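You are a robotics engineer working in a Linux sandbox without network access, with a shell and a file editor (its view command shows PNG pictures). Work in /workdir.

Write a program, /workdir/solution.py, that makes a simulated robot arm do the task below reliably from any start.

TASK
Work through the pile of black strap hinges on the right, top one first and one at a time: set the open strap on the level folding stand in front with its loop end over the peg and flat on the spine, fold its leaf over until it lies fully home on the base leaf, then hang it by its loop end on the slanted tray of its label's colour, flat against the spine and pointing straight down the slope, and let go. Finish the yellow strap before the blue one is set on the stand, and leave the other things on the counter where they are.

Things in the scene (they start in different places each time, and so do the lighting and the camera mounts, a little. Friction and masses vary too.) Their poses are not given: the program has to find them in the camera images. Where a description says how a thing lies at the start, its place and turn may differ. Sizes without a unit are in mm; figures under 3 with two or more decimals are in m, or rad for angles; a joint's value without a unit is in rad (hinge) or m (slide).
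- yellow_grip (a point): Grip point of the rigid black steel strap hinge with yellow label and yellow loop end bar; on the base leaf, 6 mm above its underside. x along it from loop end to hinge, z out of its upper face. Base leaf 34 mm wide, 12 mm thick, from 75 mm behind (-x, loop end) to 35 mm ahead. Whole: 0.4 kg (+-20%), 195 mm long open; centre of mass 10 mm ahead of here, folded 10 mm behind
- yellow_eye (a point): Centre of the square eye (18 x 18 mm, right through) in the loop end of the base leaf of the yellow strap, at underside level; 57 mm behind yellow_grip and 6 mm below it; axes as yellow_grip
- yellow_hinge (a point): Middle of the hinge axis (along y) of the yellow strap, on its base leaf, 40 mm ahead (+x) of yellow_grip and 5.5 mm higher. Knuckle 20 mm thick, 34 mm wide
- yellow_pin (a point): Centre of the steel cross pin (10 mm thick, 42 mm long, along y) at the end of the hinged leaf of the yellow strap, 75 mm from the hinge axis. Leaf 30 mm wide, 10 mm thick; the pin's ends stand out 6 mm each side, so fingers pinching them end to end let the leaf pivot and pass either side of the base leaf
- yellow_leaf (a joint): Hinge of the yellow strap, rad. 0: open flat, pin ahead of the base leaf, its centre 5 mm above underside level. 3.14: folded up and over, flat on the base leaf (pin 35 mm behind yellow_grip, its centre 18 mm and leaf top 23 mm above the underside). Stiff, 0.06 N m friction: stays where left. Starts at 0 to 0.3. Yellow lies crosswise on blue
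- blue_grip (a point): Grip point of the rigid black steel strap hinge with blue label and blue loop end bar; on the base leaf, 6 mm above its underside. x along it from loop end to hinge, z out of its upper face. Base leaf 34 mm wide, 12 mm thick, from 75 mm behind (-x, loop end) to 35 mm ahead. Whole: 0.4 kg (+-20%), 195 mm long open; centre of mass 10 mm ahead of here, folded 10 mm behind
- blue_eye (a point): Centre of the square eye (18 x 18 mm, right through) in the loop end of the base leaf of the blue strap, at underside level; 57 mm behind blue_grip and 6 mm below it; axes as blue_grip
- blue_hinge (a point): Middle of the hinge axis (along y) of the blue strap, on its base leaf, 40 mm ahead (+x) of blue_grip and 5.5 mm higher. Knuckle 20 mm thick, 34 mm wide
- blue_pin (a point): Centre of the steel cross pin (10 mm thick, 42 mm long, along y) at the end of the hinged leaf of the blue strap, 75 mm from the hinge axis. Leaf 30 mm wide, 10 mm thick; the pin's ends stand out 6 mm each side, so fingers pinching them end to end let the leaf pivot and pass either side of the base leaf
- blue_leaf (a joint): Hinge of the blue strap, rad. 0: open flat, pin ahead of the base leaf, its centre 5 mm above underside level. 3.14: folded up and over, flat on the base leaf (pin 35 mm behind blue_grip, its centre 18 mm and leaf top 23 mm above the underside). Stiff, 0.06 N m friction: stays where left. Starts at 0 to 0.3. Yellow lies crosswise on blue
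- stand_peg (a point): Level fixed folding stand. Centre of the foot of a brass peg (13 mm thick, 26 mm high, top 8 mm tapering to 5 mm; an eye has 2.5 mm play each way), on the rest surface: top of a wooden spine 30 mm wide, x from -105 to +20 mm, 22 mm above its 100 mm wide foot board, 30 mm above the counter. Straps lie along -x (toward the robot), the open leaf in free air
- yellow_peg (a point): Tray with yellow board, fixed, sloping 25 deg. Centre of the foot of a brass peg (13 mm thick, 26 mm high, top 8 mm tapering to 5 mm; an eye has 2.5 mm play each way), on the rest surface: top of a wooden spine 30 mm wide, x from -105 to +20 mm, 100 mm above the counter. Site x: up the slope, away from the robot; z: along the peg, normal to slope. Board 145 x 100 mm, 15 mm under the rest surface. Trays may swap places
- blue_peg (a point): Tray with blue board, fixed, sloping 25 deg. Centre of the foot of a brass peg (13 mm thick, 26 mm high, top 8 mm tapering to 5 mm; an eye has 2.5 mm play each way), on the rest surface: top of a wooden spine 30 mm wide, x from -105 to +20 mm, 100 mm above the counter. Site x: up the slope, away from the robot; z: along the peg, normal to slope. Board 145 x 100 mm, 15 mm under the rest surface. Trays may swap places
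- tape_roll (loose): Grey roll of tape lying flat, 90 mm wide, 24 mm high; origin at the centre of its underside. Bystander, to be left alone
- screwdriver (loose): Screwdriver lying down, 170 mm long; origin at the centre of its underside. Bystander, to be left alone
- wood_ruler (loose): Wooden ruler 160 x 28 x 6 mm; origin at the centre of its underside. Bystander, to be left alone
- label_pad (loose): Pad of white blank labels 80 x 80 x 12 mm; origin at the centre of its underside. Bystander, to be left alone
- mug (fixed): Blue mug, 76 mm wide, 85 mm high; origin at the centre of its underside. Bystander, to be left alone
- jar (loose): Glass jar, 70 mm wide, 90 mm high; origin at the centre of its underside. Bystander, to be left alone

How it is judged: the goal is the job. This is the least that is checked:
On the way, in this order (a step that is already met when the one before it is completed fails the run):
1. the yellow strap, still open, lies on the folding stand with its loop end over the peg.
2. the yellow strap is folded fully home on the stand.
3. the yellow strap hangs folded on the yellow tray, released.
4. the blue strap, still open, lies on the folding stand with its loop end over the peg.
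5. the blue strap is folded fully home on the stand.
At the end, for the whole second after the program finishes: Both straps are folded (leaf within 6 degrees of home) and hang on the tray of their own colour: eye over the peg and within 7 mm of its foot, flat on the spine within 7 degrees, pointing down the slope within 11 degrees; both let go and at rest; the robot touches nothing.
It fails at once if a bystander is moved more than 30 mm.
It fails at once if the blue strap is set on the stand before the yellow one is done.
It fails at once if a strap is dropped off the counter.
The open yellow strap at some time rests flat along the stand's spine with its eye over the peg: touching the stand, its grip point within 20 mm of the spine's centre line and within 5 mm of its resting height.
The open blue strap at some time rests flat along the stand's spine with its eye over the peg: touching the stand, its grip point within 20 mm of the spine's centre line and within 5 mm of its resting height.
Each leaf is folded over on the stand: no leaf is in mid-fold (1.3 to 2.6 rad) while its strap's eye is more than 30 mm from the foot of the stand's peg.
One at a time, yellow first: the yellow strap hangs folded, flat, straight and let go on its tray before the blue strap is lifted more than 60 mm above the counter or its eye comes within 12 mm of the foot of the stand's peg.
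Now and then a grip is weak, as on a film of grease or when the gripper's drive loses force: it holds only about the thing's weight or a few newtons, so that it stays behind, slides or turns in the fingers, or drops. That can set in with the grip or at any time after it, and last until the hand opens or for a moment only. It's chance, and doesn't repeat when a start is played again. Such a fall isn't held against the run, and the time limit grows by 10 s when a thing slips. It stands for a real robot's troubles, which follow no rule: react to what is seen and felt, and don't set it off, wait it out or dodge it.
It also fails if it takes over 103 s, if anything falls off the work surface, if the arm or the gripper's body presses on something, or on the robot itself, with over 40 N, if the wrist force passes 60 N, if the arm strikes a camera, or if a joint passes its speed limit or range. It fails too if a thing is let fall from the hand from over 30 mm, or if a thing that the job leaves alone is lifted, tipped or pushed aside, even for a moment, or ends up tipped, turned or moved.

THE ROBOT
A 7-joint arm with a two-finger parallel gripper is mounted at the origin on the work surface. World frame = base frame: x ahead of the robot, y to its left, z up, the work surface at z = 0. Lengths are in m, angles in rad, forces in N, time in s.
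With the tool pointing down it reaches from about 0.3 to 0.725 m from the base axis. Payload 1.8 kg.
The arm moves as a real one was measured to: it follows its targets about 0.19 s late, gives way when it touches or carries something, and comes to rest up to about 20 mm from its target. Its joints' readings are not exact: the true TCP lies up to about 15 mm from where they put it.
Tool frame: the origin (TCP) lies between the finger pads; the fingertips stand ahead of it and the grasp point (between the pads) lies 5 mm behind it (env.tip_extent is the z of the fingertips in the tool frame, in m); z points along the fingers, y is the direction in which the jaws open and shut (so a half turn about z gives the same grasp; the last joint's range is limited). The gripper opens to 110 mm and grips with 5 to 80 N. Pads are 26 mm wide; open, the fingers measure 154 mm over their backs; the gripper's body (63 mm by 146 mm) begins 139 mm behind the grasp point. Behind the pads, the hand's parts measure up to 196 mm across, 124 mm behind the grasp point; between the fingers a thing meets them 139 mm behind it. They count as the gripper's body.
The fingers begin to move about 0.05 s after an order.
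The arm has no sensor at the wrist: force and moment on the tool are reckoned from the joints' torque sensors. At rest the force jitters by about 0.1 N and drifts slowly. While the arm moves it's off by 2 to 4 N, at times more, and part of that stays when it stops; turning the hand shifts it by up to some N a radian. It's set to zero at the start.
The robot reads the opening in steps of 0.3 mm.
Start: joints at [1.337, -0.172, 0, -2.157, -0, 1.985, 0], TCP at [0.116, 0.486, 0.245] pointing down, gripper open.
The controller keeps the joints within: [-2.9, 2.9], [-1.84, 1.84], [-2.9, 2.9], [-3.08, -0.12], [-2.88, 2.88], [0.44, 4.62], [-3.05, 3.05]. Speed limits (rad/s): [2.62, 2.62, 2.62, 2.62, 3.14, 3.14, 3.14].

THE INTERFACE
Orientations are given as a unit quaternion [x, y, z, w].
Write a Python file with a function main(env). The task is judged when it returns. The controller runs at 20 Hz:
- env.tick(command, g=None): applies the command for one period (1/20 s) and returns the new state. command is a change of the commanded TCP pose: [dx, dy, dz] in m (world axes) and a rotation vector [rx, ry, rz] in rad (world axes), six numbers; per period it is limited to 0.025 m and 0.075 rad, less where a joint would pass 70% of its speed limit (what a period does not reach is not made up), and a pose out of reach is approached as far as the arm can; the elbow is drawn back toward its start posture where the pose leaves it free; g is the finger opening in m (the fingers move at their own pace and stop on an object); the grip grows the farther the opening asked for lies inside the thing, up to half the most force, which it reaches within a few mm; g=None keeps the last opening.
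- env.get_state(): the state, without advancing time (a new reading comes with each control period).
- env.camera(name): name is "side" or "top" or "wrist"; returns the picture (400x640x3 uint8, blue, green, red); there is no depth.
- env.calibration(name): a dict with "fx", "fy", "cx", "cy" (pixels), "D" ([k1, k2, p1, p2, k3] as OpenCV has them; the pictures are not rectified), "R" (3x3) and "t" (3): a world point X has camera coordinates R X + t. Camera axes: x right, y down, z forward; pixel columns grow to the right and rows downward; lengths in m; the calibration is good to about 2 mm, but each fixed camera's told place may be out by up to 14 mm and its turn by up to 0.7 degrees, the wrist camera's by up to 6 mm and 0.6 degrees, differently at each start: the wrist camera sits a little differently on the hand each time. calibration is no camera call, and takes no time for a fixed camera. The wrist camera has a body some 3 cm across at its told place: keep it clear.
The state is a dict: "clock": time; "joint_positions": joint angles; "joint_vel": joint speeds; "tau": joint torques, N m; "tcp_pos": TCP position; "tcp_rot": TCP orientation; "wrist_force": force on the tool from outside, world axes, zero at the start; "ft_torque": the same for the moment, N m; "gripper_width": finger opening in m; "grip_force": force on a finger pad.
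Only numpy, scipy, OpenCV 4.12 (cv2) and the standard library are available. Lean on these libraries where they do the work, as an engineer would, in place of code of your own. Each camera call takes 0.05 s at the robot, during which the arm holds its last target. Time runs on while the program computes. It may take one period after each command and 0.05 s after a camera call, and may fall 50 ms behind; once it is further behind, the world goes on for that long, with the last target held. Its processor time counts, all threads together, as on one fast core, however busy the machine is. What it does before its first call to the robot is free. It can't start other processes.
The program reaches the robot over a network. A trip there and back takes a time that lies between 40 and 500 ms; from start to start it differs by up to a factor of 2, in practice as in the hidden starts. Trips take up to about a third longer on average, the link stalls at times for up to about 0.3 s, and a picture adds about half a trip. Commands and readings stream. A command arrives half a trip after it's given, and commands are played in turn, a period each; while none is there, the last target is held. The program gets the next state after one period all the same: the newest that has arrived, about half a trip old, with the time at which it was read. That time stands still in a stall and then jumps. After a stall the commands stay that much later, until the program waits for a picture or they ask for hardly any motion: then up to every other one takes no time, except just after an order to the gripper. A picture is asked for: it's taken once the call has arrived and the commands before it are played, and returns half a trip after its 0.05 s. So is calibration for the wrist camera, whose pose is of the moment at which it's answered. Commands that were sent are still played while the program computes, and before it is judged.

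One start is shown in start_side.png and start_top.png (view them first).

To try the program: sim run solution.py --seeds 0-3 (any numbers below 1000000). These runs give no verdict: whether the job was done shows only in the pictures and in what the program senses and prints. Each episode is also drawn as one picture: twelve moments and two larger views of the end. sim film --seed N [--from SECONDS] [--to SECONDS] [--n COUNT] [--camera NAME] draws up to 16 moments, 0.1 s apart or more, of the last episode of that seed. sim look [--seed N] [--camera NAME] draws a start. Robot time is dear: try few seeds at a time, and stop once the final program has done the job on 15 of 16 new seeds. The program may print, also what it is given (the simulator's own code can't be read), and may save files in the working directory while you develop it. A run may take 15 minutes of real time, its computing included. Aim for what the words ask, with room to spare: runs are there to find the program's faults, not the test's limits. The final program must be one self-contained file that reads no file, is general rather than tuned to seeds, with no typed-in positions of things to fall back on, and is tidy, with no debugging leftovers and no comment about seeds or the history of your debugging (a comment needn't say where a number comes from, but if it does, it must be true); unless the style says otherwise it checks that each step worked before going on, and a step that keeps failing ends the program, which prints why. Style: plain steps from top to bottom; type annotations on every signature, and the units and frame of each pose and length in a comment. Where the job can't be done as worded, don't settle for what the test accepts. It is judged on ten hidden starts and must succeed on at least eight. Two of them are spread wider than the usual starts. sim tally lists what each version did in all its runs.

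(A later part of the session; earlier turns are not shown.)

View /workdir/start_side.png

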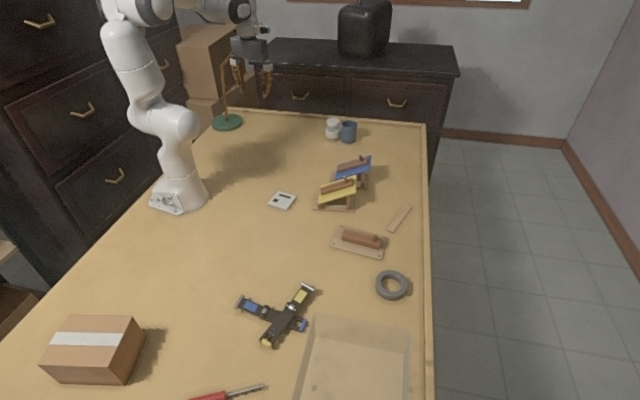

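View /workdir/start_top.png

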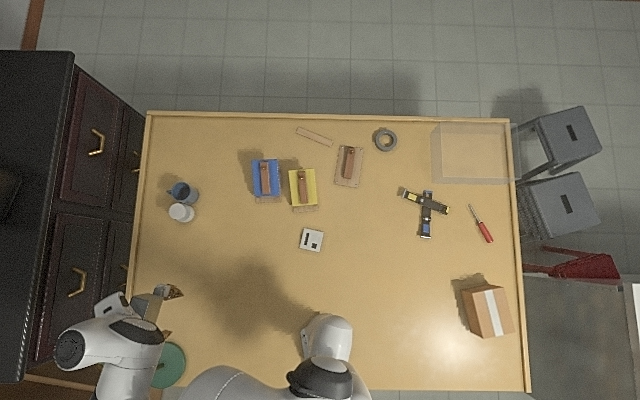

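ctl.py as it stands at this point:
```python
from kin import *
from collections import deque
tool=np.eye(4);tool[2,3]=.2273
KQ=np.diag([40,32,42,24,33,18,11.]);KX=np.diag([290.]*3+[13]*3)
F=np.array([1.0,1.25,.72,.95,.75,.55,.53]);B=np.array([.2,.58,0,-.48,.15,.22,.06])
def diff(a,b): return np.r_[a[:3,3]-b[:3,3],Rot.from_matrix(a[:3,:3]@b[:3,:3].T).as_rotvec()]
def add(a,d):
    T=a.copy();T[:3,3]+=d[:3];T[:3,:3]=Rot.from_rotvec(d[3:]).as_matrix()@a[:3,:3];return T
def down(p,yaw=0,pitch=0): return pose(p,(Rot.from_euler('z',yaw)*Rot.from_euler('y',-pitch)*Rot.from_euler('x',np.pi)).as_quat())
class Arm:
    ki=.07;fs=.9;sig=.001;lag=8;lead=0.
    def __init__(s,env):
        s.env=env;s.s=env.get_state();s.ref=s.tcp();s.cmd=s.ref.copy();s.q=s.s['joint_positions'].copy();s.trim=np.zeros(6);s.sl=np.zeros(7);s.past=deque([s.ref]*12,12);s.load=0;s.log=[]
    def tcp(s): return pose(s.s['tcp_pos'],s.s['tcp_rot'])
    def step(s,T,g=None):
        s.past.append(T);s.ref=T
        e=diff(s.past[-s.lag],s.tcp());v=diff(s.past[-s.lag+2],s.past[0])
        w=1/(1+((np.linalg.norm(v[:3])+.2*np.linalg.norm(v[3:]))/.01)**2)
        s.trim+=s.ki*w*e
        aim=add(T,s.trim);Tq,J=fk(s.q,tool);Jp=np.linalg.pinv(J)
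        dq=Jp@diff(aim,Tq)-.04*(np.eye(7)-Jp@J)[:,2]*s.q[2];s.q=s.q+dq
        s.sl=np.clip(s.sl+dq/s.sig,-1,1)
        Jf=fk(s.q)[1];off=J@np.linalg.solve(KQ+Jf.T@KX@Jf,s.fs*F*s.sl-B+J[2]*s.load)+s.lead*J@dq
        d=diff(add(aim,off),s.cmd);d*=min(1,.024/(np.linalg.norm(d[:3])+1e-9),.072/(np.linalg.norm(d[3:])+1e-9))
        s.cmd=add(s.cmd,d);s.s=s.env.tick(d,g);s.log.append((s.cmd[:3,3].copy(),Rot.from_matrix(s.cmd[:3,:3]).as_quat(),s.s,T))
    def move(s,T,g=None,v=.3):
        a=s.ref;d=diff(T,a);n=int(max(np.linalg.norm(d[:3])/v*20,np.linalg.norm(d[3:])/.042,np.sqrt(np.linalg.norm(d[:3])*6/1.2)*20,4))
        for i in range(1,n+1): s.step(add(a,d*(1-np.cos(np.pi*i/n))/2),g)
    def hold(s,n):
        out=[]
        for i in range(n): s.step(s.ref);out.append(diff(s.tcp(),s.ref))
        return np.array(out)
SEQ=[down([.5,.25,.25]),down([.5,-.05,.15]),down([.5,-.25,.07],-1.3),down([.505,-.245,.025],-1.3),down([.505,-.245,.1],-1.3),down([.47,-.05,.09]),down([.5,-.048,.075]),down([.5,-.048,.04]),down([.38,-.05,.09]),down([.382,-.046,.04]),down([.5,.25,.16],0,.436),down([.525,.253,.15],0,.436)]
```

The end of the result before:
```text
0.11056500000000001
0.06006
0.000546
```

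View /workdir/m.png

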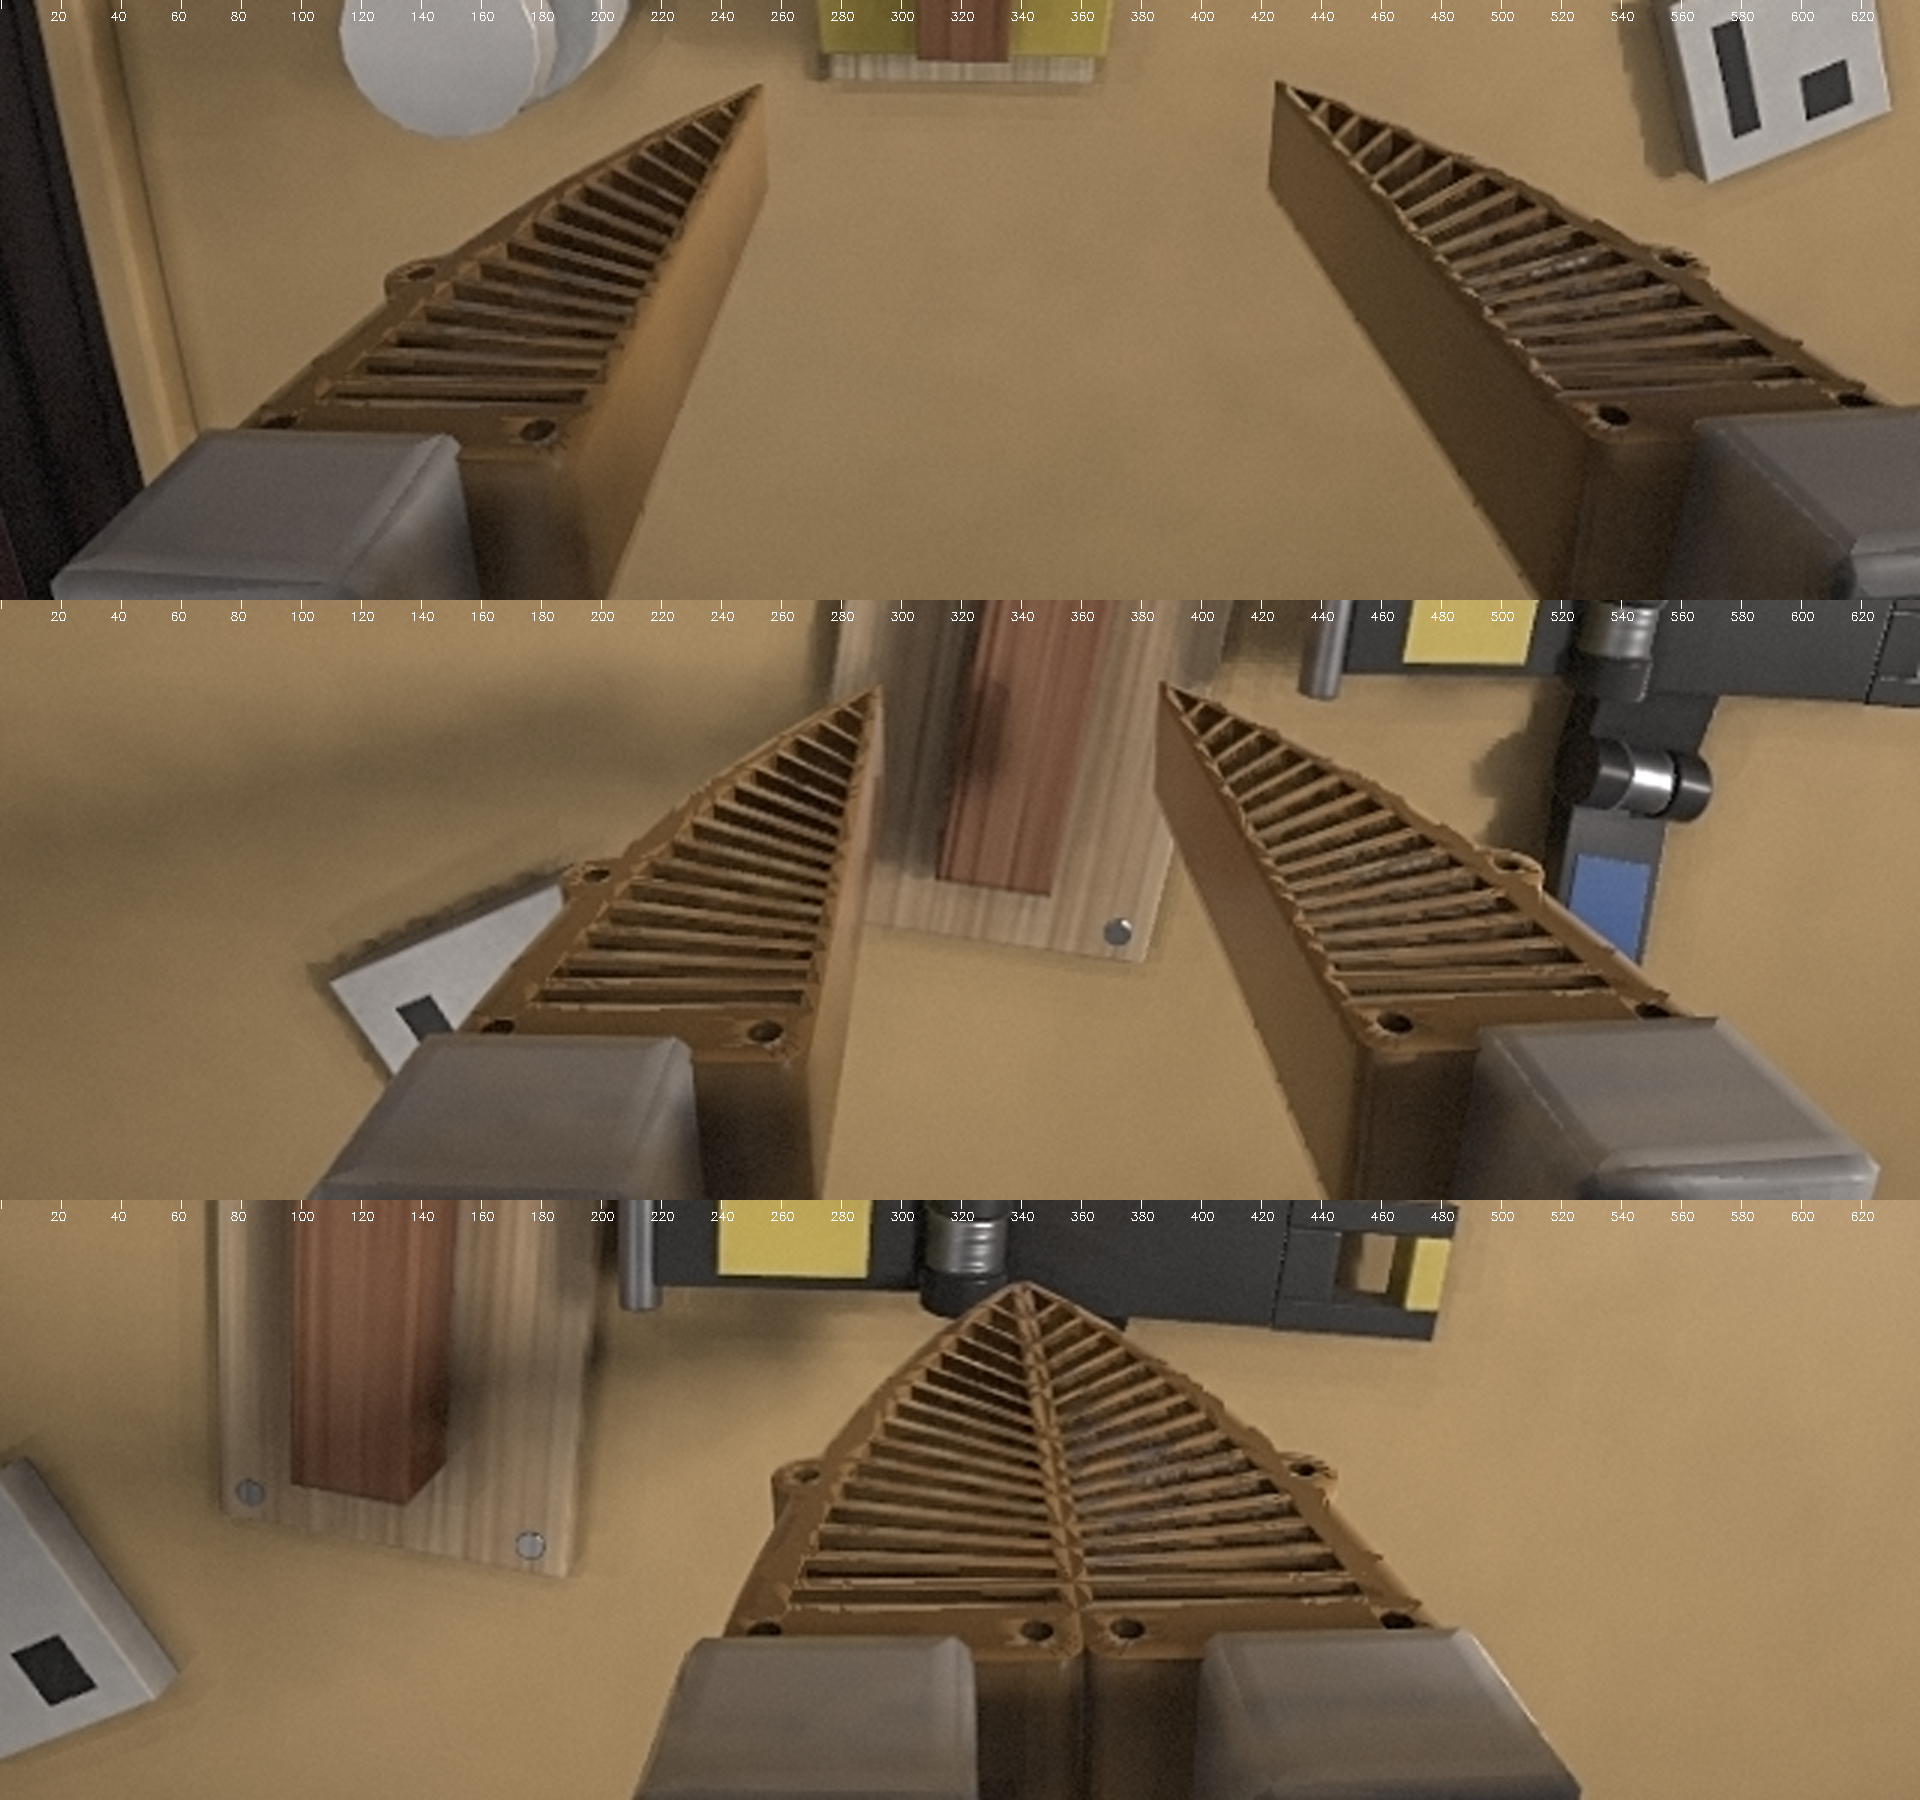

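```bash
cd /workdir; cat > an7.py <<'E'
exec(open('an6.py').read().split('out=[]')[0])
from scipy.optimize import least_squares
W=[.11056,.06006,.00055]
obs={'tipf':[(0,-1,763,84),(0,1,1277,81),(1,-1,879,684),(1,1,1162,681),(2,1,1023,1282)],
'tipr':[(0,-1,768,188),(0,1,1268,186),(1,1,1154,786)],
'hole':[(0,-1,539,430),(0,1,1613,415),(1,-1,765,1031),(1,1,1395,1022),(2,-1,1037,1630),(2,1,1127,1628)],
'ear':[(0,-1,420,272),(0,1,1674,260),(1,-1,595,874),(1,1,1508,866),(2,-1,803,1475),(2,1,1305,1469)],
'mo':[(0,-1,203,430),(1,-1,428,1035),(1,1,1717,1018),(2,-1,695,1638),(2,1,1468,1628)],
'mi':[(0,-1,456,436),(0,1,1695,422),(1,-1,688,1038),(1,1,1482,1028),(2,-1,968,1636),(2,1,1206,1632)],
'mb':[(0,-1,52,580),(1,1,1879,1163)]}
def cam(x):
    D=np.eye(4);D[:3,:3]=Rot.from_rotvec(x[3:6]).as_matrix();D[:3,3]=x[:3];return D@C
def proj(Cc,P): return cv2.projectPoints(np.array([P],float),cv2.Rodrigues(Cc[:3,:3])[0],Cc[:3,3],K,k['D'])[0].ravel()
def res(x):
    Cc=cam(x);r=[*(x[:3]/.004*.3),*(x[3:6]/.005*.3)];P=x[6:].reshape(-1,3)
    for p,(n,o) in zip(P,obs.items()):
        for i,sg,u,v in o: r+=list(proj(Cc,[p[0],sg*(p[1]+W[i]/2),p[2]])-[(u-1)/3,(v-600*i-1)/3+200])
    r+=[(P[0,2]-.014)*1e4,(P[1,2]-.014)*1e4,(P[0,0]+P[1,0])*1e4,(P[0,0]-P[2,0])*1e3,(P[0,0]-P[3,0])*1e3]
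    return r
r=least_squares(res,np.r_[np.zeros(6),np.tile([.01,.01,-.05],7)]);print(r.x[:3]*1e3,np.degrees(r.x[3:6]),np.std(r.fun));print(dict(zip(obs,r.x[6:].reshape(-1,3)*1e3)))
Cc=cam(r.x);a=r.x[6];Ti=np.linalg.inv(Cc)
def bp(i,sg,u,v,x):
    n=cv2.undistortPoints(np.array([[[(u-1)/3,(v-600*i-1)/3+200]]],float),K,k['D']).ravel();d=Ti[:3,:3]@[*n,1];p=Ti[:3,3]+d*(x-Ti[0,3])/d[0];p[1]=sg*p[1]-W[i]/2;return p*1e3
for u,v in [(700,113),(600,165),(500,227),(450,258),(370,320),(300,380),(245,428)]: print(bp(0,-1,u,v,a))
for u,v in [(1400,135),(1500,180),(1600,228),(1750,313),(1850,378)]: print(bp(0,1,u,v,a))
for u,v in [(720,305),(610,590)]: print('rear',bp(0,-1,u,v,-a))
for u,v in [(1400,390),(1535,590)]: print('rear',bp(0,1,u,v,-a))
E
python3 an7.py
```

```text
[ 3.3  2.2 -1. ] [-0.1 -0.5 -0.2] 0.4119641990741825
{'tipf': array([12.2,  0.2, 14. ]), 'tipr': array([-12.2,  -0. ,  14. ]), 'hole': array([  12.2,    4.7, -103.9]), 'ear': array([ 12.2,  35.1, -68.8]), 'mo': array([  12.5,   41.9, -105.6]), 'mi': array([  13.7,   12.5, -107.2]), 'mb': array([  14. ,   40.4, -130.2])}
[12.2  9.4 -3.9]
[ 12.2  21.2 -30. ]
[ 12.2  29.1 -54.3]
[ 12.2  32.5 -64.4]
[ 12.2  35.5 -81.7]
[ 12.2  37.1 -95.4]
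[  12.2   38.  -104.8]
[ 12.2  14.4 -18.1]
[ 12.2  23.4 -39.2]
[ 12.2  30.3 -57.8]
[ 12.2  36.3 -83.6]
[ 12.2  38.2 -99. ]
rear [-12.2   0.4 -35.4]
rear [ -12.2    0.1 -101.4]
rear [-12.2  -0.7 -62.8]
rear [ -12.2   -0.3 -103.7]
```

```bash
cd /workdir; cat > part1.py <<'E'
"""Fold two strap hinges on the stand and hang each on the tray of its colour.

Units are m, rad, N and s; model sizes written as arguments of box() and prism() are in mm.
A pose is a 4x4 matrix that takes points from a body's frame to the world frame (the robot's base
frame, as its joint readings give it) unless a comment names another frame.
  tool frame:    origin at the TCP, z along the fingers, y along the jaws, x toward the wrist camera
  strap frame:   origin at the grip point, x from loop end to hinge, z out of the upper face
  fixture frame: origin at the foot of the peg, x away from the robot along the spine, z along the peg
"""
from collections import deque
from dataclasses import dataclass, replace
from typing import Any, Callable, Sequence

import cv2
import numpy as np
from scipy.spatial.transform import Rotation

cv2.setNumThreads(1)

Array = np.ndarray
MM = 1e-3


class StepFailed(Exception):
    """A step did not work and cannot be made good."""


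# ---------------------------------------------------------------- poses

def pose(position: Sequence[float] = (0, 0, 0), yaw: float = 0, pitch: float = 0, roll: float = 0) -> Array:
    """Pose at a position (m), turned about z, then the new y, then the new x (rad)."""
    result = np.eye(4)
    result[:3, :3] = Rotation.from_euler("ZYX", [yaw, pitch, roll]).as_matrix()
    result[:3, 3] = position
    return result


def difference(a: Array, b: Array) -> Array:
    """Shift (m) and rotation vector (rad), in the axes both poses are given in, that take b to a."""
    return np.r_[a[:3, 3] - b[:3, 3], Rotation.from_matrix(a[:3, :3] @ b[:3, :3].T).as_rotvec()]


def displaced(a: Array, change: Array) -> Array:
    """Pose a after a change as difference() gives it."""
    result = np.eye(4)
    result[:3, :3] = (Rotation.from_rotvec(change[3:6]) * Rotation.from_matrix(a[:3, :3])).as_matrix()
    result[:3, 3] = a[:3, 3] + change[:3]
    return result


def transform(frame: Array, points: Array) -> Array:
    """Points (m) of a body's frame in the frame its pose is given in."""
    return points @ frame[:3, :3].T + frame[:3, 3]


def heading(frame: Array) -> float:
    """Direction of a frame's x axis seen from above (rad)."""
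    return float(np.arctan2(frame[1, 0], frame[0, 0]))


inv = np.linalg.inv
norm = np.linalg.norm

# ---------------------------------------------------------------- shapes

TIP = 0.014                               # m, z of the fingertips in the tool frame
EYE = np.array([-57, 0, -6]) * MM         # m, strap frame
HINGE = np.array([40, 0, 5.5]) * MM       # m, strap frame
OPEN_PIN = np.array([115, 0, -1]) * MM    # m, strap frame, with the leaf open flat
PEG_HEIGHT = 0.026                        # m
STAND_HEIGHT = 0.030                      # m, foot of the peg above the counter
TRAY_HEIGHT = 0.100                       # m, foot of the peg above the counter
TRAY_SLOPE = np.radians(25)


@dataclass
class Part:
    """A convex piece of a thing."""
    corners: Array          # m, in the thing's frame
    look: str               # key of LOOKS that is higher on the piece than around it
    layer: int = 0          # a piece hides the outlines of those in the same or a lower layer
    on_leaf: bool = False   # turns with the hinged leaf


def box(x: Sequence[float], y: Sequence[float], z: Sequence[float]) -> Array:
    """Corners (m) of a box between the given bounds (mm)."""
    return np.array([(a, b, c) for a in x for b in y for c in z]) * MM


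def prism(centre: Sequence[float], radius: float, axis: int, ends: Sequence[float]) -> Array:
    """Corners (m) of a cylinder along one of the axes, with its ends measured from the centre (mm)."""
    ring = [(radius * np.cos(a), radius * np.sin(a)) for a in np.arange(12) * np.pi / 6]
    return (np.array([np.insert(point, axis, end) for point in ring for end in ends]) + centre) * MM


def leaf_pose(angle: float) -> Array:
    """Takes points of the open leaf to their place at a hinge angle (rad), in the strap frame."""
    return pose(HINGE, pitch=-angle) @ pose(-HINGE)


def strap_parts(colour: str) -> list[Part]:
    """An open strap, in the strap frame."""
    return [Part(box((-75, 35), (9, 17), (-6, 6)), "black"),
            Part(box((-75, 35), (-17, -9), (-6, 6)), "black"),
            Part(box((-48, 35), (-12, 12), (-6, 6)), "black"),
            Part(box((-75, -66), (-17, 17), (-6, 6)), colour),
            Part(prism((40, 0, 5.5), 10, 1, (-17, 17)), "black"),
            Part(box((48, 112), (-15, 15), (-6, 4)), "black", on_leaf=True),
            Part(prism((115, 0, -1), 5, 1, (-21, 21)), "steel", on_leaf=True),
            Part(box((64, 96), (-11, 11), (4.3,)), colour, 1, on_leaf=True),
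            Part(box((64, 96), (-11, 11), (-6.3,)), colour, 1, on_leaf=True)]


def fixture_parts(colour: str | None) -> list[Part]:
    """The tray of a colour, or the stand for None, in the fixture frame."""
    peg = Part(np.vstack([prism((0, 0, 0), 6.5, 2, (0, 18)), prism((0, 0, 0), 2.5, 2, (26,))]), "brass", 2)
    if colour:
        return [peg, Part(box((-105, 20), (-15, 15), (-15, 0)), "wood", 1),
                Part(box((-115, 30), (-50, 50), (-21, -15)), colour)]
    screws = [Part(prism((x, y, -22), 4, 2, (0, 1)), "steel") for x in (-115, 30) for y in (-38, 38)]
    return [peg, Part(box((-105, 20), (-15, 15), (-22, 0)), "wood", 1), *screws]


def finger_parts(opening: float) -> list[Part]:
    """Both fingers and their mounts at an opening (m), in the tool frame."""
    profile = [(0, 14), (0.6, 14), (9.4, -4), (15, -18), (23.6, -39), (32, -64), (36, -83), (38, -106), (0, -106)]
    finger = np.array([(x, y, z) for x in (-12.2, 12.2) for y, z in profile]) * MM
    mount = box((-13, 13), (12.5, 41.5), (-131, -106.5))
    return [Part((corners + (0, opening / 2, 0)) * (1, side, 1), look, layer)
            for side in (-1, 1) for corners, look, layer in ((finger, "brass", 0), (mount, "steel", 1))]


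def folded(parts: list[Part], angle: float) -> list[Part]:
    """The parts with the leaf, if there is one, at a hinge angle (rad)."""
    turn = leaf_pose(angle)
    return [replace(part, corners=transform(turn, part.corners)) if part.on_leaf else part for part in parts]


@dataclass
class Thing:
    """A shape and where it is thought to be."""
    parts: list[Part]
    pose: Array
    leaf: float = 0.0       # rad, hinge angle of a strap
    support: float = 0.0    # share of the visible outline that the last picture confirmed


# ---------------------------------------------------------------- vision

# Measures of the logarithms of blue, green and red; shadows change their differences little.
LOOKS: dict[str, Callable[[Array, Array, Array], Array]] = {
    "black": lambda b, g, r: -abs(r - b) - 0.5 * np.maximum(r, b),
    "steel": lambda b, g, r: -abs(r - b),
    "wood": lambda b, g, r: 2 * (r - g),
    "brass": lambda b, g, r: r - b,
    "yellow": lambda b, g, r: 2 * g - b - r,
    "blue": lambda b, g, r: b - r,
}


def measure(look: str, colours: Array) -> Array:
    """One of LOOKS for an array of BGR colours."""
    return LOOKS[look](*np.moveaxis(np.log(colours + 12), -1, 0))


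class View:
    """A picture with the pose of the camera that took it."""

    def __init__(self, picture: Array, calibration: dict, camera: Array) -> None:
        self.picture = picture.astype(np.float32)
        self.matrix = np.array([[calibration["fx"], 0, calibration["cx"]],
                                [0, calibration["fy"], calibration["cy"]], [0, 0, 1]])
        self.distortion = np.asarray(calibration["D"], float)
        self.camera = camera
        self.hidden: list[Array] = []   # outlines (pixels) of what stands in front of the scene

    def project(self, frame: Array, points: Array) -> tuple[Array, Array]:
        """Pixels of points (m) of a frame, and their 2x3 derivatives by a shift in that frame."""
        relative = inv(self.camera) @ frame
        pixels, slopes = cv2.projectPoints(transform(relative, points), np.zeros(3), np.zeros(3),
                                           self.matrix, self.distortion)
        return pixels[:, 0], slopes[:, 3:6].reshape(-1, 2, 3) @ relative[:3, :3]

    def outline(self, frame: Array, part: Part) -> tuple[Array, Array]:
        """The corners that make a part's silhouette, in order: as pixels and in its own frame (m)."""
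        pixels = self.project(frame, part.corners)[0]
        order = cv2.convexHull(pixels.astype(np.float32), returnPoints=False)[:, 0]
        return pixels[order], part.corners[order]

    def behind(self, thing: Thing) -> "View":
        """The same view for what lies behind a thing."""
        view = copy(self)
        view.hidden = self.hidden + [self.outline(thing.pose, p)[0] for p in folded(thing.parts, thing.leaf)]
        return view

    def sample(self, pixels: Array) -> Array:
        """BGR colours at a two-dimensional array of pixel positions."""
        return cv2.remap(self.picture, pixels.astype(np.float32), None, cv2.INTER_LINEAR,
                         borderMode=cv2.BORDER_REPLICATE)


def outward(polygon: Array) -> Array:
    """Unit normals of the sides of a convex hull."""
    sides = np.roll(polygon, -1, axis=0) - polygon
    return sides[:, ::-1] * (1, -1) / (norm(sides, axis=1, keepdims=True) + 1e-9)


def inside(polygon: Array, pixels: Array, margin: float) -> Array:
    """Which pixels lie in a convex hull grown by a margin (pixels)."""
    normals = outward(polygon)
    return (pixels @ normals.T - (normals * polygon).sum(axis=1) < margin).all(axis=1)


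def visible_edges(view: View, thing: Thing) -> tuple[Array, Array, Array, Array]:
    """Points (m, thing's frame) along the visible outlines, with their image normals, looks and on_leaf flags."""
    parts = folded(thing.parts, thing.leaf)
    eye = (inv(thing.pose) @ view.camera)[:3, 3]
    labels = [part for part in parts if part.on_leaf and part.layer]
    if labels:
        far_label = max(labels, key=lambda part: norm(part.corners.mean(axis=0) - eye))
        parts = [part for part in parts if part is not far_label]
    outlines = [view.outline(thing.pose, part) for part in parts]
    points, normals, owners = [], [], []
    for index, (polygon, corners) in enumerate(outlines):
        lengths = np.r_[0, np.cumsum(norm(np.roll(polygon, -1, axis=0) - polygon, axis=1))]
        along = np.arange(1.5, lengths[-1], max(3.0, lengths[-1] / 90))
        side = np.searchsorted(lengths, along) - 1
        share = (along - lengths[side]) / np.diff(lengths)[side]
        points.append(corners[side] + share[:, None] * (np.roll(corners, -1, axis=0) - corners)[side])
        normals.append(outward(polygon)[side])
        owners.append(np.full(len(side), index))
    points, normals, owners = np.vstack(points), np.vstack(normals), np.concatenate(owners)
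    pixels = view.project(thing.pose, points)[0]
    layers = np.array([part.layer for part in parts])[owners]
    seen = ((pixels > 4) & (pixels < np.array(view.picture.shape[1::-1]) - 5)).all(axis=1)
    for index, (polygon, _) in enumerate(outlines):
        seen &= ~(inside(polygon, pixels, 1.0) & (owners != index) & (layers <= parts[index].layer))
    for polygon in view.hidden:
        seen &= ~inside(polygon, pixels, 4.0)
    owners = owners[seen]
    return (points[seen], normals[seen], np.array([part.look for part in parts])[owners],
            np.array([part.on_leaf for part in parts])[owners])


def edge_offsets(view: View, pixels: Array, normals: Array, looks: Array, reach: float) -> tuple[Array, Array]:
    """How far out (pixels) along each normal the edge lies, and how clear it is (0 to 1).

    Colour is blurred in the pictures, so it picks the edge and brightness places it.
    """
    steps = np.arange(-reach - 1.5, reach + 1.6, 0.5)
    colours = view.sample(pixels[:, None] + steps[:, None] * normals[:, None])
    values = np.zeros(colours.shape[:2])
    for look in set(looks):
        values[looks == look] = measure(look, colours[looks == look])
    contrast = np.maximum(values[:, :-6] - values[:, 6:], 0)
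    brightness = np.log(colours @ (0.114, 0.587, 0.299) + 12)
    score = contrast * (abs(brightness[:, 2:-4] - brightness[:, 4:-2]) + 0.06)
    best = score.argmax(axis=1)
    peak = score ** 2 * (abs(np.arange(score.shape[1]) - best[:, None]) <= 2) + 1e-12
    clearness = np.clip(contrast[np.arange(len(best)), best] / 0.1 - 0.4, 0, 1)
    return peak @ steps[3:-3] / peak.sum(axis=1), clearness


def fit(view: View, guess: Thing, spread: Sequence[float], reaches: Sequence[float] = (9, 6, 4, 2.5, 2.5)) -> Thing:
    """Move a thing until its outlines lie on the picture's edges.

    spread: how far the guess may be out in its own frame: x, y, z (m), turns about them and leaf angle (rad).
    reaches: how far (pixels) each round looks for edges.
    """
    thing, total = guess, np.zeros(7)
    for reach in reaches:
        points, normals, looks, on_leaf = visible_edges(view, thing)
        if len(points) < 20:
            return replace(guess, support=0.0)
        pixels, slopes = view.project(thing.pose, points)
        offsets, clearness = edge_offsets(view, pixels, normals, looks, reach)
        by_shift = np.einsum("ni,nij->nj", normals, slopes)
        by_turn = np.cross(points, by_shift)
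        by_leaf = -np.cross(points - HINGE, by_shift)[:, 1] * on_leaf
        design = np.c_[by_shift, by_turn, by_leaf]
        prior = np.diag((2.0 / np.asarray(spread)) ** 2)   # 2 pixels: neighbouring points err alike
        step = np.zeros(7)
        for scale in np.array([1, 0.5, 0.3, 0.25]) * reach:
            weights = clearness / (1 + ((offsets - design @ step) / scale) ** 2)
            step = np.linalg.solve(design.T * weights @ design + prior, design.T @ (weights * offsets) - prior @ total)
        total += step
        support = float(np.mean(clearness * (abs(offsets - design @ step) < 1.3)))
        thing = Thing(guess.parts, thing.pose @ displaced(np.eye(4), step), thing.leaf + step[6], support)
    return thing


# How far above the counter's own value each look starts to count, and where it counts in full.
LOOK_RANGES = {"black": (0.3, 0.7), "wood": (0.05, 0.3), "yellow": (0.1, 0.35), "blue": (0.65, 0.95)}


def search(view: View, guess: Thing, half_size: Sequence[float], turns: Array, cell: float) -> Thing:
    """Slide and turn a thing over a level area around the guess to where its colours match best.

    half_size: of the area in world x and y (m); turns: about the vertical (rad); cell: grid step (m).
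    The support of the result is the match, from 0 to 1.
    """
    parts = sorted((p for p in folded(guess.parts, guess.leaf) if p.look in LOOK_RANGES), key=lambda p: p.layer)
    corners = transform(guess.pose, np.vstack([part.corners for part in parts]))
    centre = (corners.min(axis=0) + corners.max(axis=0)) / 2
    radius = int((norm(corners - centre, axis=1).max() + 0.02) / cell)
    rows, columns = (np.arange(-n, n + 1) * cell for n in (np.array(half_size) / cell).astype(int) + radius)
    grid = np.stack(np.broadcast_arrays(rows[:, None], columns, 0.0), axis=-1) + centre
    pixels = view.project(np.eye(4), grid[::radius // 4, ::radius // 4].reshape(-1, 3))[0]
    return pixels
E
python3 - <<'E'
s=open('/workdir/part1.py').read()
s=s[:s.index("    grid = np.stack(np.broadcast")]+'''    level = inv(view.camera) @ pose(centre + (rows[0], columns[0], 0))
    to_camera = np.c_[level[:3, 1] * cell, level[:3, 0] * cell, level[:3, 3]]
    pixels = cv2.initUndistortRectifyMap(view.matrix, view.distortion, inv(to_camera), np.eye(3),
                                         (len(columns), len(rows)), cv2.CV_32FC2)[0]
    colours = view.sample(pixels)
    clear = np.ones(view.picture.shape[:2], np.float32)
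    for polygon in view.hidden:
        cv2.fillConvexPoly(clear, polygon.round().astype(np.int32), 0)
    clear = cv2.remap(clear, pixels, None, cv2.INTER_NEAREST)
    maps = {}
    for look in {part.look for part in parts}:
        value = measure(look, colours)
        low, high = np.median(value[clear > 0] if clear.any() else value) + np.array(LOOK_RANGES[look])
        maps[look] = (np.clip((value - low) / (high - low), 0, 1) * clear).astype(np.float32)

    best, lens = replace(guess, support=-1.0), view.camera[:3, 3]
    rim = np.ones((2 * round(0.012 / cell) + 1,) * 2, np.uint8)
    for turn in turns:
        turned = pose(centre, yaw=turn) @ pose(-centre) @ guess.pose
        drawing = np.zeros((2 * radius + 1,) * 2, np.uint8)
        for part in parts:
            rays = transform(turned, part.corners) - lens
            flat = (lens + rays * (centre[2] - lens[2]) / rays[:, 2:] - centre)[:, 1::-1] / cell + radius
            hull = cv2.convexHull((flat * 16).round().astype(np.int32))
            cv2.fillConvexPoly(drawing, hull, 1 + list(maps).index(part.look), shift=4)
        match = 0.0
        for index, image in enumerate(maps.values()):
            on = (drawing == index + 1).astype(np.uint8)
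            around = cv2.dilate(on, rim) - on
            kernel = (on / max(on.sum(), 1) - around / max(around.sum(), 1)).astype(np.float32)
            match = match + np.sqrt(np.maximum(cv2.matchTemplate(image, kernel, cv2.TM_CCORR), 0) + 1e-4)
        _, top, _, (column, row) = cv2.minMaxLoc((match / len(maps)) ** 2)
        if top > best.support:
            best = replace(guess, pose=pose((rows[row + radius], columns[column + radius], 0)) @ turned, support=top)
    return best
'''
s=s.replace("from collections import deque\n","from collections import deque\nfrom copy import copy\n")
open('/workdir/part1.py','w').write(s)
E
cat > dev.py <<'E'
import pickle,glob,time,sys
from part1 import *
np.set_printoptions(precision=1,suppress=True,linewidth=200)
def campose(c):
    T=np.eye(4);T[:3,:3]=c['R'];T[:3,3]=c['t'];return inv(T)
def tcp(s):
    T=np.eye(4);T[:3,:3]=Rotation.from_quat(s['tcp_rot']).as_matrix();T[:3,3]=s['tcp_pos'];return T
def draw(view,things,z=2):
    im=cv2.resize(view.picture.astype('u1'),None,fx=z,fy=z,interpolation=cv2.INTER_CUBIC)
    for t in things:
        p=visible_edges(view,t)[0]
        if len(p)==0: continue
        for u in view.project(t.pose,p)[0]: cv2.circle(im,tuple(int(round((x*z+(z-1)/2)*16)) for x in u),14,(0,255,0),-1,shift=4)
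    return im
def desc(t): return f'{t.pose[:3,3]*1e3} {np.degrees(Rotation.from_matrix(t.pose[:3,:3]).as_euler("ZYX"))} leaf {t.leaf:.2f} sup {t.support:.2f}'
def overview(v):
    W={}
    fan=np.radians(np.arange(-45,46,7.5))
    for c in ('yellow','blue'): W[c+'_tray']=search(v,Thing(fixture_parts(c),pose((.6,.2,.1),pitch=-TRAY_SLOPE)),(.25,.4),fan,.004)
    v2=v.behind(W['yellow_tray']).behind(W['blue_tray'])
    W['stand']=search(v2,Thing(fixture_parts(None),pose((.6,0,.03))),(.18,.3),fan,.004)
    for c in ('yellow','blue'): W[c]=search(v2,Thing(strap_parts(c),pose((.5,-.3,.012)),.1),(.25,.3),np.radians(np.arange(0,360,7.5)),.004)
    return W
if __name__=='__main__':
  out=[]
  for f in sorted(glob.glob('d/s_*')):
    top,c,k,shots,log=pickle.load(open(f,'rb'));v=View(top,c,campose(c));t=time.time();W=overview(v);print(f,time.time()-t)
    for n in W: print('  ',n,desc(W[n]))
    out.append(draw(v,W.values())[220:520,300:1000])
  cv2.imwrite('m.png',np.vstack([np.hstack(out[i:i+2]) for i in range(0,10,2)]))
E
export OMP_NUM_THREADS=1; python3 dev.py
```

View /workdir/m.png

```text
d/s_1.19364.pk 0.17313909530639648
   yellow_tray [624. 136. 100.] [  0. -25.   0.] leaf 0.00 sup 0.34
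   blue_tray [576. 308. 100.] [  0. -25.   0.] leaf 0.00 sup 0.39
   stand [656.  -8.  30.] [0. 0. 0.] leaf 0.00 sup 0.51
   yellow [ 621.4 -270.7   12. ] [97.5  0.   0. ] leaf 0.10 sup 0.31
   blue [ 613.8 -256.    12. ] [180.   0.   0.] leaf 0.10 sup 0.39
d/s_1.20602.pk 0.1708841323852539
   yellow_tray [600. 132. 100.] [  0. -25.   0.] leaf 0.00 sup 0.42
   blue_tray [644. 264. 100.] [  0. -25.   0.] leaf 0.00 sup 0.42
   stand [563.6 -78.5  30. ] [7.5 0.  0. ] leaf 0.00 sup 0.45
   yellow [ 619.7 -253.5   12. ] [67.5  0.   0. ] leaf 0.10 sup 0.39
   blue [ 605.6 -242.5   12. ] [172.5   0.    0. ] leaf 0.10 sup 0.45
d/s_1.21003.pk 0.1699352264404297
   yellow_tray [535.7 316.  100. ] [  7.5 -25.   -0. ] leaf 0.00 sup 0.53
   blue_tray [635.7 152.  100. ] [  7.5 -25.   -0. ] leaf 0.00 sup 0.44
   stand [651.6  17.5  30. ] [7.5 0.  0. ] leaf 0.00 sup 0.44
   yellow [ 518.9 -186.9   12. ] [90.  0.  0.] leaf 0.10 sup 0.30
   blue [ 505.6 -177.5   12. ] [-172.5    0.     0. ] leaf 0.10 sup 0.41
d/s_1.21421.pk 0.16856861114501953
   yellow_tray [624. 240. 100.] [  0. -25.   0.] leaf 0.00 sup 0.35
   blue_tray [556. 408. 100.] [  0. -25.   0.] leaf 0.00 sup 0.33
   stand [714.6 -21.   30. ] [15.  0.  0.] leaf 0.00 sup 0.40
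   yellow [ 486.  -322.3   12. ] [75.  0.  0.] leaf 0.10 sup 0.22
   blue [ 485.1 -312.9   12. ] [165.   0.   0.] leaf 0.10 sup 0.18
d/s_1.21476.pk 0.1578810214996338
   yellow_tray [464. 332. 100.] [  0. -25.   0.] leaf 0.00 sup 0.52
   blue_tray [515.7 100.  100. ] [ -7.5 -25.    0. ] leaf 0.00 sup 0.41
   stand [659.6 -74.5  30. ] [7.5 0.  0. ] leaf 0.00 sup 0.67
   yellow [ 500.3 -268.4   12. ] [120.   0.   0.] leaf 0.10 sup 0.35
   blue [ 483.3 -270.6   12. ] [-150.    0.    0.] leaf 0.10 sup 0.40
d/s_1.21643.pk 0.15837717056274414
   yellow_tray [475.7 344.  100. ] [  7.5 -25.   -0. ] leaf 0.00 sup 0.49
   blue_tray [664. 152. 100.] [  0. -25.   0.] leaf 0.00 sup 0.42
   stand [715.6 -34.5  30. ] [7.5 0.  0. ] leaf 0.00 sup 0.56
   yellow [ 538.1 -297.5   12. ] [112.5   0.    0. ] leaf 0.10 sup 0.35
   blue [ 529.1 -291.1   12. ] [-165.    0.    0.] leaf 0.10 sup 0.43
d/s_1.22191.pk 0.15757083892822266
   yellow_tray [600. 280. 100.] [  0. -25.   0.] leaf 0.00 sup 0.42
   blue_tray [659.7 128.  100. ] [ -7.5 -25.    0. ] leaf 0.00 sup 0.41
   stand [591.6 -65.5  30. ] [-7.5  0.   0. ] leaf 0.00 sup 0.52
   yellow [ 498.9 -318.9   12. ] [90.  0.  0.] leaf 0.10 sup 0.33
   blue [ 493.8 -308.    12. ] [180.   0.   0.] leaf 0.10 sup 0.38
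d/s_1.22729.pk 0.1602480411529541
   yellow_tray [480. 272. 100.] [  0. -25.   0.] leaf 0.00 sup 0.52
   blue_tray [543.7 452.  100. ] [  7.5 -25.   -0. ] leaf 0.00 sup 0.54
   stand [572. -36.  30.] [0. 0. 0.] leaf 0.00 sup 0.58
   yellow [ 608.4 -302.7   12. ] [82.5  0.   0. ] leaf 0.10 sup 0.33
   blue [ 593.8 -292.    12. ] [180.   0.   0.] leaf 0.10 sup 0.43
d/s_1.23810.pk 0.1585693359375
   yellow_tray [660. 252. 100.] [  0. -25.   0.] leaf 0.00 sup 0.39
   blue_tray [518.9 456.  100. ] [ 15. -25.  -0.] leaf 0.00 sup 0.43
   stand [652.  68.  30.] [0. 0. 0.] leaf 0.00 sup 0.33
   yellow [ 490.  -430.3   12. ] [75.  0.  0.] leaf 0.10 sup 0.24
   blue [ 477.1 -416.9   12. ] [165.   0.   0.] leaf 0.10 sup 0.35
d/s_1.23976.pk 0.1556534767150879
   yellow_tray [523.7 320.  100. ] [  7.5 -25.   -0. ] leaf 0.00 sup 0.42
   blue_tray [592. 144. 100.] [  0. -25.   0.] leaf 0.00 sup 0.32
   stand [651.6 -30.5  30. ] [7.5 0.  0. ] leaf 0.00 sup 0.55
   yellow [ 509.4 -262.7   12. ] [97.5  0.   0. ] leaf 0.10 sup 0.27
   blue [ 505.6 -258.5   12. ] [172.5   0.    0. ] leaf 0.10 sup 0.25
```

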